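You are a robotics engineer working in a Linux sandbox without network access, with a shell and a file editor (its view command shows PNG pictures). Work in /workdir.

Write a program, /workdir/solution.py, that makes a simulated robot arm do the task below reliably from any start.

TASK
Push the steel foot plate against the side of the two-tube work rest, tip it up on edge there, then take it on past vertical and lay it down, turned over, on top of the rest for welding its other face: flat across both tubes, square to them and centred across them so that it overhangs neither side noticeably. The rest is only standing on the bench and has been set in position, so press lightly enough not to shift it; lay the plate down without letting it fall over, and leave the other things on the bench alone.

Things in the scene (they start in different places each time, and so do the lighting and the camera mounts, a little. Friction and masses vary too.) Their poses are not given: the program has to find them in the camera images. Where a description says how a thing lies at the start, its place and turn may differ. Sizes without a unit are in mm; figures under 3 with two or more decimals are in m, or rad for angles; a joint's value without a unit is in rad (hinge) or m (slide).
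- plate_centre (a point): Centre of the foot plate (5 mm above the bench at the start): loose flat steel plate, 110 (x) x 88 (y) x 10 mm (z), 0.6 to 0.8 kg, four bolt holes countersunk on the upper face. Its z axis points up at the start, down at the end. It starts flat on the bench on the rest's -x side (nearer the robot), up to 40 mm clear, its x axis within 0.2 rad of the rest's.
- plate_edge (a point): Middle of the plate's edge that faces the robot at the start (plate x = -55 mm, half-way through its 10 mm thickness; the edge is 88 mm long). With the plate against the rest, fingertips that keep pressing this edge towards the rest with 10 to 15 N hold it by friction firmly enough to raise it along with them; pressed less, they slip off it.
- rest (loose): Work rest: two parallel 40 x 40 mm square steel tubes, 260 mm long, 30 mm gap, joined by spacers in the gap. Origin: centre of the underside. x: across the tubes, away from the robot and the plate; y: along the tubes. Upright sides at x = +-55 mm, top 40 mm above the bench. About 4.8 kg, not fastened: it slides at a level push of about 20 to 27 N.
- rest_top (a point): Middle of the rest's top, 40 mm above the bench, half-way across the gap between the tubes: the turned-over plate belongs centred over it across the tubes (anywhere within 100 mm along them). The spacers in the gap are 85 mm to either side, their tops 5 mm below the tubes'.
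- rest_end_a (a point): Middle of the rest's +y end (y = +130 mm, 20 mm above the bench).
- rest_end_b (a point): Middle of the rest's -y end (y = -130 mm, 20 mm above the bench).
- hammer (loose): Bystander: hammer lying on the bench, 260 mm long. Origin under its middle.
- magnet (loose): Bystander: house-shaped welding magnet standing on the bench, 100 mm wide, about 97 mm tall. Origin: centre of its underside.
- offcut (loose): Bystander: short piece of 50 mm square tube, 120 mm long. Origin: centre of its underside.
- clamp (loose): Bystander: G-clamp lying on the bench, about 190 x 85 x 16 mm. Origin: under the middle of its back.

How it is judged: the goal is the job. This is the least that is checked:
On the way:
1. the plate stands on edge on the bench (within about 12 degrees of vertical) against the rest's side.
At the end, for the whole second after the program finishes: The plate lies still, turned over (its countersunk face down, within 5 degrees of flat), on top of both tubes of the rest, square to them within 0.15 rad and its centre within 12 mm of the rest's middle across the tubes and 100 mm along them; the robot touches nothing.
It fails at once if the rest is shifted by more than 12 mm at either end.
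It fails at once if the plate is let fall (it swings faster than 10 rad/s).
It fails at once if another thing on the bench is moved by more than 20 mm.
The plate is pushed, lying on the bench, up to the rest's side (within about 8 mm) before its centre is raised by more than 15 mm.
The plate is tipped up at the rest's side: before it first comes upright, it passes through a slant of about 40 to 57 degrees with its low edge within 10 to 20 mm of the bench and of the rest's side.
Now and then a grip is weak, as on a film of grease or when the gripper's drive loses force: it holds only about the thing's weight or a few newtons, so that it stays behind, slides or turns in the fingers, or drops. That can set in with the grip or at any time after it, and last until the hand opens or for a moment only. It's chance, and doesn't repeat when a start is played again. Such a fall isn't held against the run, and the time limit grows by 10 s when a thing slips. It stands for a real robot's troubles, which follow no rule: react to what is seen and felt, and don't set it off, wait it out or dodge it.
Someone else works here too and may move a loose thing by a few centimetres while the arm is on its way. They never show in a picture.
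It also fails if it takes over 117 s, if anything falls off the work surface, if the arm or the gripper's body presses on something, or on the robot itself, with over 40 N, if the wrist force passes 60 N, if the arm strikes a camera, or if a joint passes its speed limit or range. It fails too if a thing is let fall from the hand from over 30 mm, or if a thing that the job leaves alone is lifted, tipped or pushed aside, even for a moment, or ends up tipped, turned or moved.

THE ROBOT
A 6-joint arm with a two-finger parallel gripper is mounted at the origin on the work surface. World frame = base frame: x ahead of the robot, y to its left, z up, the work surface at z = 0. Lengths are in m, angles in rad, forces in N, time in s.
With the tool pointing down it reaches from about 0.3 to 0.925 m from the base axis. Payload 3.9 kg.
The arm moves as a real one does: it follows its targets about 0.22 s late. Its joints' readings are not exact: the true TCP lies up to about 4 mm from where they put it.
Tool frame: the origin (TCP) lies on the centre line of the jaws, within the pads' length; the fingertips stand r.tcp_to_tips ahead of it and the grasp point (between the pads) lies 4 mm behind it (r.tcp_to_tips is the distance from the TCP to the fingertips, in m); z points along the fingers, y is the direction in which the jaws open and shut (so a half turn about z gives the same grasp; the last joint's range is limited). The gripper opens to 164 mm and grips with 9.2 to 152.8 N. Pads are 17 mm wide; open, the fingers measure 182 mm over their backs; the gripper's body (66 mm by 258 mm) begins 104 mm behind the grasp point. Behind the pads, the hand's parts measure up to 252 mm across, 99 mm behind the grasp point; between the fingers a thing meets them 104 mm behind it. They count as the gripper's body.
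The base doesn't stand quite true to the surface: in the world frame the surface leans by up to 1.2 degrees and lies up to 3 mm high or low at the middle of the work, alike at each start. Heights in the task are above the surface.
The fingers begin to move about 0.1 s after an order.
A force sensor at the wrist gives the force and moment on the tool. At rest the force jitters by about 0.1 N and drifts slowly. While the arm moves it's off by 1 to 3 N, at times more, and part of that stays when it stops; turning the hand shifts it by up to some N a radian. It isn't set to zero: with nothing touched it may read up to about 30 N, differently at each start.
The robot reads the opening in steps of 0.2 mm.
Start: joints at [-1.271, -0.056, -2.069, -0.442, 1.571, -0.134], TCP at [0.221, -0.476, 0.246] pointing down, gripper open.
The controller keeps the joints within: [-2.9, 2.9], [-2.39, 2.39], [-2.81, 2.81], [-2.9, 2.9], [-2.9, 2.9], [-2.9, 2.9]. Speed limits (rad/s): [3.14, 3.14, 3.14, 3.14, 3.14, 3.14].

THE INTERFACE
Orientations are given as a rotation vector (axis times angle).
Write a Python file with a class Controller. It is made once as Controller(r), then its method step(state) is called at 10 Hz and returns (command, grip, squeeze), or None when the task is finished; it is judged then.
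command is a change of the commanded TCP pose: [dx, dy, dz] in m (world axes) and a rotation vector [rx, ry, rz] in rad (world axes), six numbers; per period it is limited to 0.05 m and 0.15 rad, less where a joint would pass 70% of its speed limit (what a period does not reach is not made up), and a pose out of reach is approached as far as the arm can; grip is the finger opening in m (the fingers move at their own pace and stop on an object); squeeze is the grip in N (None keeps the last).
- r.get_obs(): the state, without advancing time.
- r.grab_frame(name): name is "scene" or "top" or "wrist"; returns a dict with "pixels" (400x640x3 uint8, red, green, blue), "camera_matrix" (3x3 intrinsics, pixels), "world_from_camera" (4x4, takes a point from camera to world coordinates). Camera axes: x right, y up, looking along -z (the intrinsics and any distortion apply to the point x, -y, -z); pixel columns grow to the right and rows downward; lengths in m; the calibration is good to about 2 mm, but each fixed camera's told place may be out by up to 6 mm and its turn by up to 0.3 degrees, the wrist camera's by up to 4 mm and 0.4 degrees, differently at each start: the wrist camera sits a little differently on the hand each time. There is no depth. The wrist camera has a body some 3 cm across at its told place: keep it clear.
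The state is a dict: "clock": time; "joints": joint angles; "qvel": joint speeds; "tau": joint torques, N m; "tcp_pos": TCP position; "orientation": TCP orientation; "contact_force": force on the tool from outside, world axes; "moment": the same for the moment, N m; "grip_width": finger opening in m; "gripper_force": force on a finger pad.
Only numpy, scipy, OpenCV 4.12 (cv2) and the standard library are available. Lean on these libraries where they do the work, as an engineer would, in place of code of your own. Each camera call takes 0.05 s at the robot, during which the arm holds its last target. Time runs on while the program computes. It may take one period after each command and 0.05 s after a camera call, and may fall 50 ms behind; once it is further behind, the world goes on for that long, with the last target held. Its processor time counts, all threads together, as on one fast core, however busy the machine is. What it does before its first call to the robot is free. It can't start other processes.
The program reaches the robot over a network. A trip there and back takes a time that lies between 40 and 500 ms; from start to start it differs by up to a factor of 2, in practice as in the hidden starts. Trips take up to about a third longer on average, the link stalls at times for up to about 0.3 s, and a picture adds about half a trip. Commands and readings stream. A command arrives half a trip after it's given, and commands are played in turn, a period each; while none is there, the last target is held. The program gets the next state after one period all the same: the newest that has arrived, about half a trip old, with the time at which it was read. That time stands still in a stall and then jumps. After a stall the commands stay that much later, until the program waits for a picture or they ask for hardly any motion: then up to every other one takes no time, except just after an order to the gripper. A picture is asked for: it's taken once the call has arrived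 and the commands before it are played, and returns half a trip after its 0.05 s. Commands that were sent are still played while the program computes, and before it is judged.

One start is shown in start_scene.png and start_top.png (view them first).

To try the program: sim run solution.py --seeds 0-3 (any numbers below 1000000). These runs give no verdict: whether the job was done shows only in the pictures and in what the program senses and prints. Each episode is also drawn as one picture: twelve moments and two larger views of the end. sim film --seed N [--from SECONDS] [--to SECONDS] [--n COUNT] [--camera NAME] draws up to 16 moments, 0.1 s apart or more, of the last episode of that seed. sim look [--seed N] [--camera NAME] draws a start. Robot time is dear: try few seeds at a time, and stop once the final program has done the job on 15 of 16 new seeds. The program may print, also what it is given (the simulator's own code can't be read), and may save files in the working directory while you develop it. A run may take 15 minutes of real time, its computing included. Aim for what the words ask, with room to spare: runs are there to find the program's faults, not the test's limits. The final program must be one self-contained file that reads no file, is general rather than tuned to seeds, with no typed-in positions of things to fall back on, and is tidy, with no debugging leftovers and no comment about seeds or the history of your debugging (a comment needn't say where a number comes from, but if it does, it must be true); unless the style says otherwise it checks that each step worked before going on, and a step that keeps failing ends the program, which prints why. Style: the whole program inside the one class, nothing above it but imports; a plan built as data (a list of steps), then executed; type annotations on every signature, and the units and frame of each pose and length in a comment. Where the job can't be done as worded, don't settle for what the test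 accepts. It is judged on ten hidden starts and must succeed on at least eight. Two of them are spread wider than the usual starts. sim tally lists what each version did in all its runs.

View /workdir/start_scene.png

View /workdir/start_top.png

```bash
cd /workdir; ls -la; sim --help; sim run --help; sim film --help; sim look --help; nproc; python3 -V; python3 -c "import scipy,numpy;print(scipy.__version__,numpy.__version__)"; pip list 2>/dev/null
```

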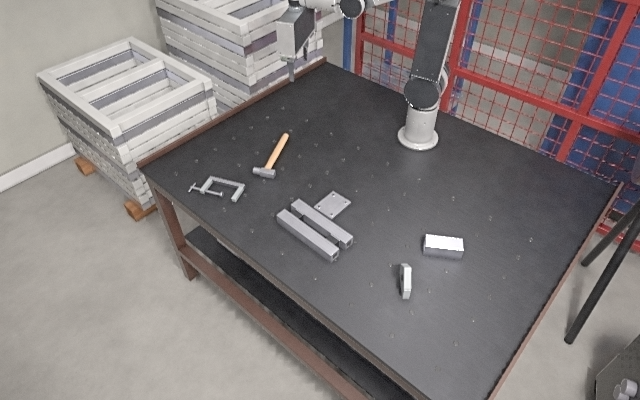

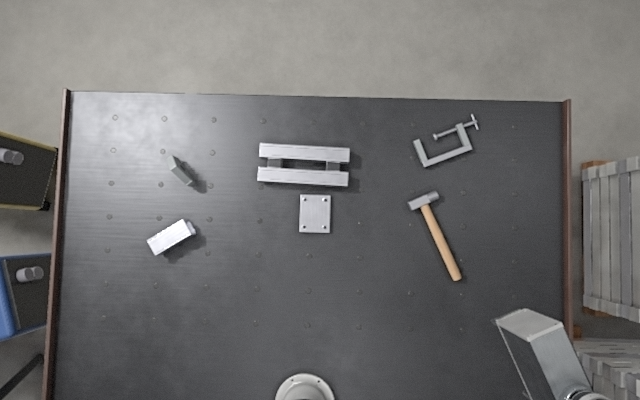

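```text
total 692
drwxr-xr-x  3 agent agent   4096 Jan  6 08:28 .
drwxr-xr-x 23 root  root    4096 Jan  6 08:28 ..
drwxr-xr-x  2 agent agent   4096 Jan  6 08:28 pics
-rw-r--r--  1 agent agent 384417 Jan  1  1970 start_scene.png
-rw-r--r--  1 agent agent 309508 Jan  1  1970 start_top.png
usage: sim [-h] {run,look,film,tally} ...

positional arguments:
  {run,look,film,tally}

options:
  -h, --help            show this help message and exit
usage: sim run [-h] [--seeds SEEDS] [--film] program

positional arguments:
  program

options:
  -h, --help     show this help message and exit
  --seeds SEEDS
  --film
usage: sim film [-h] [--seed SEED] [--from START] [--to STOP] [--n N]
                [--camera CAMERA]

options:
  -h, --help       show this help message and exit
  --seed SEED
  --from START
  --to STOP
  --n N
  --camera CAMERA
usage: sim look [-h] [--seed SEED] [--camera CAMERA]

options:
  -h, --help       show this help message and exit
  --seed SEED
  --camera CAMERA
4
Python 3.13.15
1.16.1 2.3.5
```

```bash
cd /workdir; for s in 1 2 3; do sim look --seed $s --camera top; done; sim look --seed 1 --camera wrist; sim look --seed 1; ls pics; sim tally
```

```text
picture: /workdir/pics/look_1.png
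picture: /workdir/pics/look_2.png
picture: /workdir/pics/look_3.png
picture: /workdir/pics/look_4.png
picture: /workdir/pics/look_5.png
look_1.png
look_2.png
look_3.png
look_4.png
look_5.png
no runs yet
```

View /workdir/pics/look_1.png

View /workdir/pics/look_2.png

View /workdir/pics/look_3.png

View /workdir/pics/look_4.png

View /workdir/pics/look_5.png

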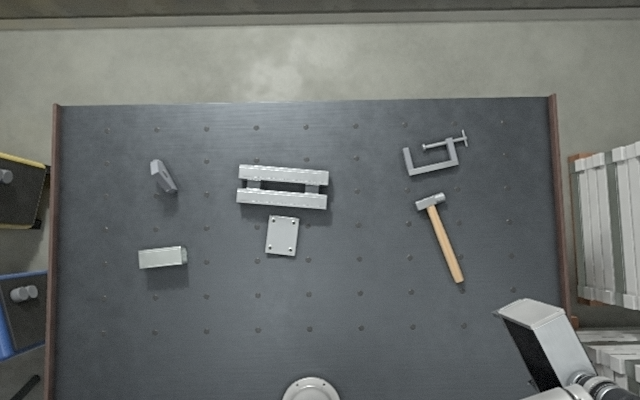

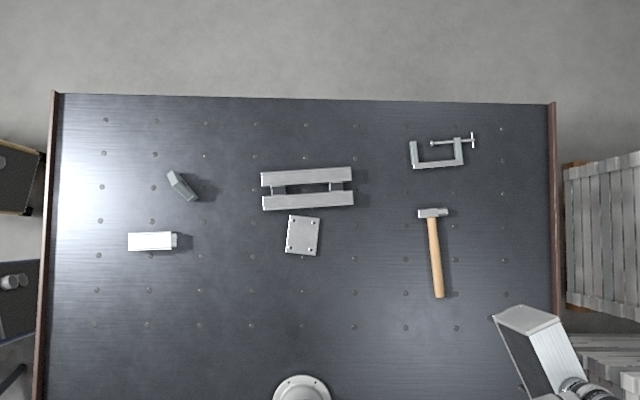

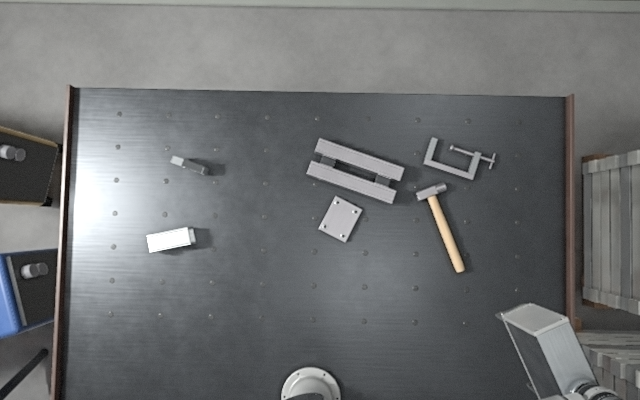

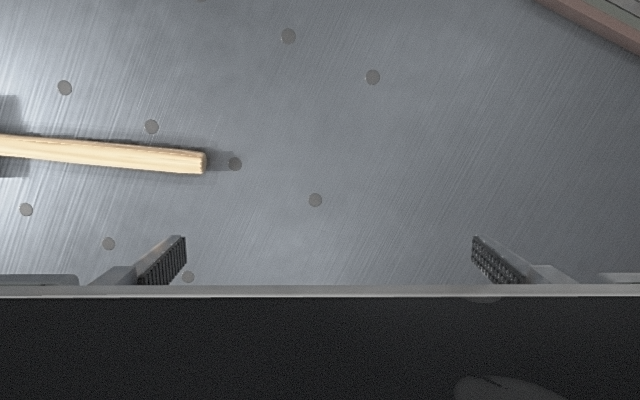

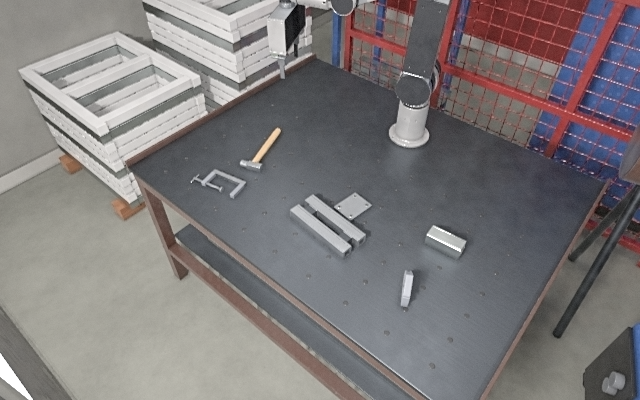

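```bash
mkdir -p /workdir/dev && cd /workdir && cat > dev/probe0.py <<'E'
import numpy as np, pickle, time
from scipy.spatial.transform import Rotation as R
class Controller:
    def __init__(s,r):
        s.r=r; s.log=[]; s.fr=[]; s.g=s.run(); s.grip=0.164
        print([a for a in dir(r) if not a.startswith('_')], r.tcp_to_tips)
    def step(s,st):
        s.st=st; s.log.append(dict(st))
        try: c=next(s.g)
        except StopIteration:
            pickle.dump((s.log,s.fr),open('/workdir/dev/p0.pkl','wb')); return None
        s.log[-1]['cmd']=c
        return c,s.grip,20
    def shot(s,n):
        f=s.r.grab_frame(n); s.fr.append((n,f,s.r.get_obs()))
    def move(s,p,Rt,v=0.25,w=0.8):
        d=np.array(p)-s.p; rv=(Rt*s.R.inv()).as_rotvec()
        n=int(max(np.linalg.norm(d)/v,np.linalg.norm(rv)/w)*10)+1
        for i in range(n): yield np.r_[d/n,rv/n]
        s.p=np.array(p);s.R=Rt
        for i in range(10): yield np.zeros(6)
        print(round(s.st['clock'],2),np.round(s.st['tcp_pos']-s.p,4),np.round((R.from_rotvec(s.st['orientation'])*Rt.inv()).as_rotvec(),3),np.round(s.st['joints'],2),np.round(s.st['contact_force'],1))
    def run(s):
        print(s.st)
        s.p=np.array(s.st['tcp_pos']); s.R=R.from_rotvec(s.st['orientation'])
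        print(s.R.as_matrix())
        for n in('top','scene','wrist'):
            s.shot(n); f=s.fr[-1][1]; print(n,{k:v for k,v in f.items() if k!='pixels'},s.fr[-1][2]['clock'])
        T=s.fr[-1][1]['world_from_camera']
        pc=s.R.inv().apply(T[:3,3]-s.p); print('cam in tool',pc, s.R.inv().as_matrix()@T[:3,:3])
        sg=np.sign(pc[0])
        D=R.from_matrix(np.array([[sg,0,0],[0,-sg,0],[0,0,-1.]]))
        print('turn',(D*s.R.inv()).as_rotvec())
        yield from s.move([0.5,0,0.25],D); s.shot('wrist'); s.shot('top'); s.shot('scene')
        yield from s.move([0.5,0.05,0.15],D); s.shot('wrist')
        s.grip=0.05
        yield from s.move([0.52,0.05,0.2],R.from_rotvec([0,-0.6,0])*D); s.shot('wrist'); s.shot('scene')
        s.grip=0.0
        yield from s.move([0.6,0.05,0.2],R.from_rotvec([0.2,0.6,0.3])*D); s.shot('wrist'); s.shot('scene')
E
sim run dev/probe0.py --seeds 1
```

```text
seed 1: ran (13.53 s)
  peaks (forces smoothed over 0.04 s; joint_speed as a share of its limit): {'wrist_N': 2.65, 'joint_speed': 0.63}
  printed:
    ['Unreachable', 'get_obs', 'grab_frame', 'tcp_to_tips'] 0.008
    {'clock': 0.0, 'joints': array([-1.2711963 , -0.0559776 , -2.06954333, -0.44138156,  1.57080217,
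           -0.13419689]), 'qvel': array([-2.74203322e-04,  9.54467015e-05, -1.42571726e-03,  4.15921778e-04,
            1.24903825e-03,  9.36478520e-04]), 'tau': array([-1.99497832e-01, -2.65806420e+01,  2.96366706e+01, -7.83572524e+00,
            1.34080057e-02,  1.65446961e-02]), 'tcp_pos': array([ 0.22053729, -0.47598614,  0.24588855]), 'orientation': array([-2.64669041e+00,  1.69084851e+00,  1.65717116e-03]), 'contact_force': array([  1.78467195, -11.73118753,  -5.27550163]), 'moment': array([0.03857944, 0.01077812, 0.00543389]), 'gripper_force': 0.0, 'grip_width': 0.163968}
    [[ 4.20318779e-01 -9.07376416e-01 -4.04019587e-04]
     [-9.07375465e-01 -4.20318929e-01  1.32775110e-03]
     [-1.37458711e-03 -1.91481259e-04 -9.99999037e-01]]
    top {'camera_matrix': array([[409.54099403,   0.        , 317.95663146],
           [  0.        , 409.54099403, 205.16686972],
           [  0.        ,   0.        ,   1.        ]]), 'world_from_camera': array([[-0.0201191 ,  0.99643605, -0.0819171 ,  0.47585664],
           [-0.99977478, -0.02060447, -0.00508399, -0.02971238],
           [-0.00675373,  0.08179636,  0.99662618,  1.2139023 ],
           [ 0.        ,  0.        ,  0.        ,  1.        ]])} 0.1917
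    scene {'camera_matrix': array([[446.87023476,   0.        , 321.41016541],
           [  0.        , 446.87023476, 197.18396962],
           [  0.        ,   0.        ,   1.        ]]), 'world_from_camera': array([[-0.6473761 , -0.55032477,  0.52730147,  1.40715997],
           [ 0.76215257, -0.47219985,  0.44288911,  0.6960612 ],
           [ 0.00525883,  0.68859999,  0.72512233,  1.19948586],
           [ 0.        ,  0.        ,  0.        ,  1.        ]])} 0.4583
    wrist {'camera_matrix': array([[423.89989855,   0.        , 317.347052  ],
           [  0.        , 423.89989855, 201.5877971 ],
           [  0.        ,   0.        ,   1.        ]]), 'world_from_camera': array([[-9.06828729e-01,  4.10216508e-01,  9.68714246e-02,
             2.63098932e-01],
           [-4.21499283e-01, -8.82497923e-01, -2.08652271e-01,
            -5.45311200e-01],
           [-1.03774909e-04, -2.30043110e-01,  9.73180434e-01,
             4.72020987e-01],
           [ 0.00000000e+00,  0.00000000e+00,  0.00000000e+00,
             1.00000000e+00]])} 0.7333
    cam in tool [ 0.08048247 -0.0095241  -0.22624147] [[ 1.30110721e-03  9.73494879e-01  2.28705109e-01]
     [ 9.99999150e-01 -1.24615433e-03 -3.84692954e-04]
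     [-8.94947587e-05  2.28705415e-01 -9.73495673e-01]]
    turn [-9.51846928e-04 -1.11435312e-03  1.13699922e+00]
    4.03 [ 0.     -0.0005  0.0006] [-0.    -0.001 -0.   ] [-0.14 -0.12 -2.12 -0.42  1.57 -0.14] [  1.9 -10.3  -5.7]
    6.38 [ 0.0002 -0.0004  0.0008] [-0.    -0.002  0.   ] [-0.04  0.05 -2.3  -0.77  1.57 -0.04] [  1.7 -10.2  -5.4]
    8.46 [ 0.0001 -0.0004  0.0007] [-0.    -0.001 -0.   ] [-0.06  0.33 -2.73 -2.09  1.6  -0.05] [  1.6 -10.4  -4.5]
    11.62 [-0.0006 -0.0004 -0.0001] [-0.002 -0.022 -0.006] [-0.07  0.57 -1.16  0.44  1.63 -0.39] [  2.5 -10.3  -6.2]
seed 1 drawn, picture: /workdir/pics/film_1_1.png
1 run
```

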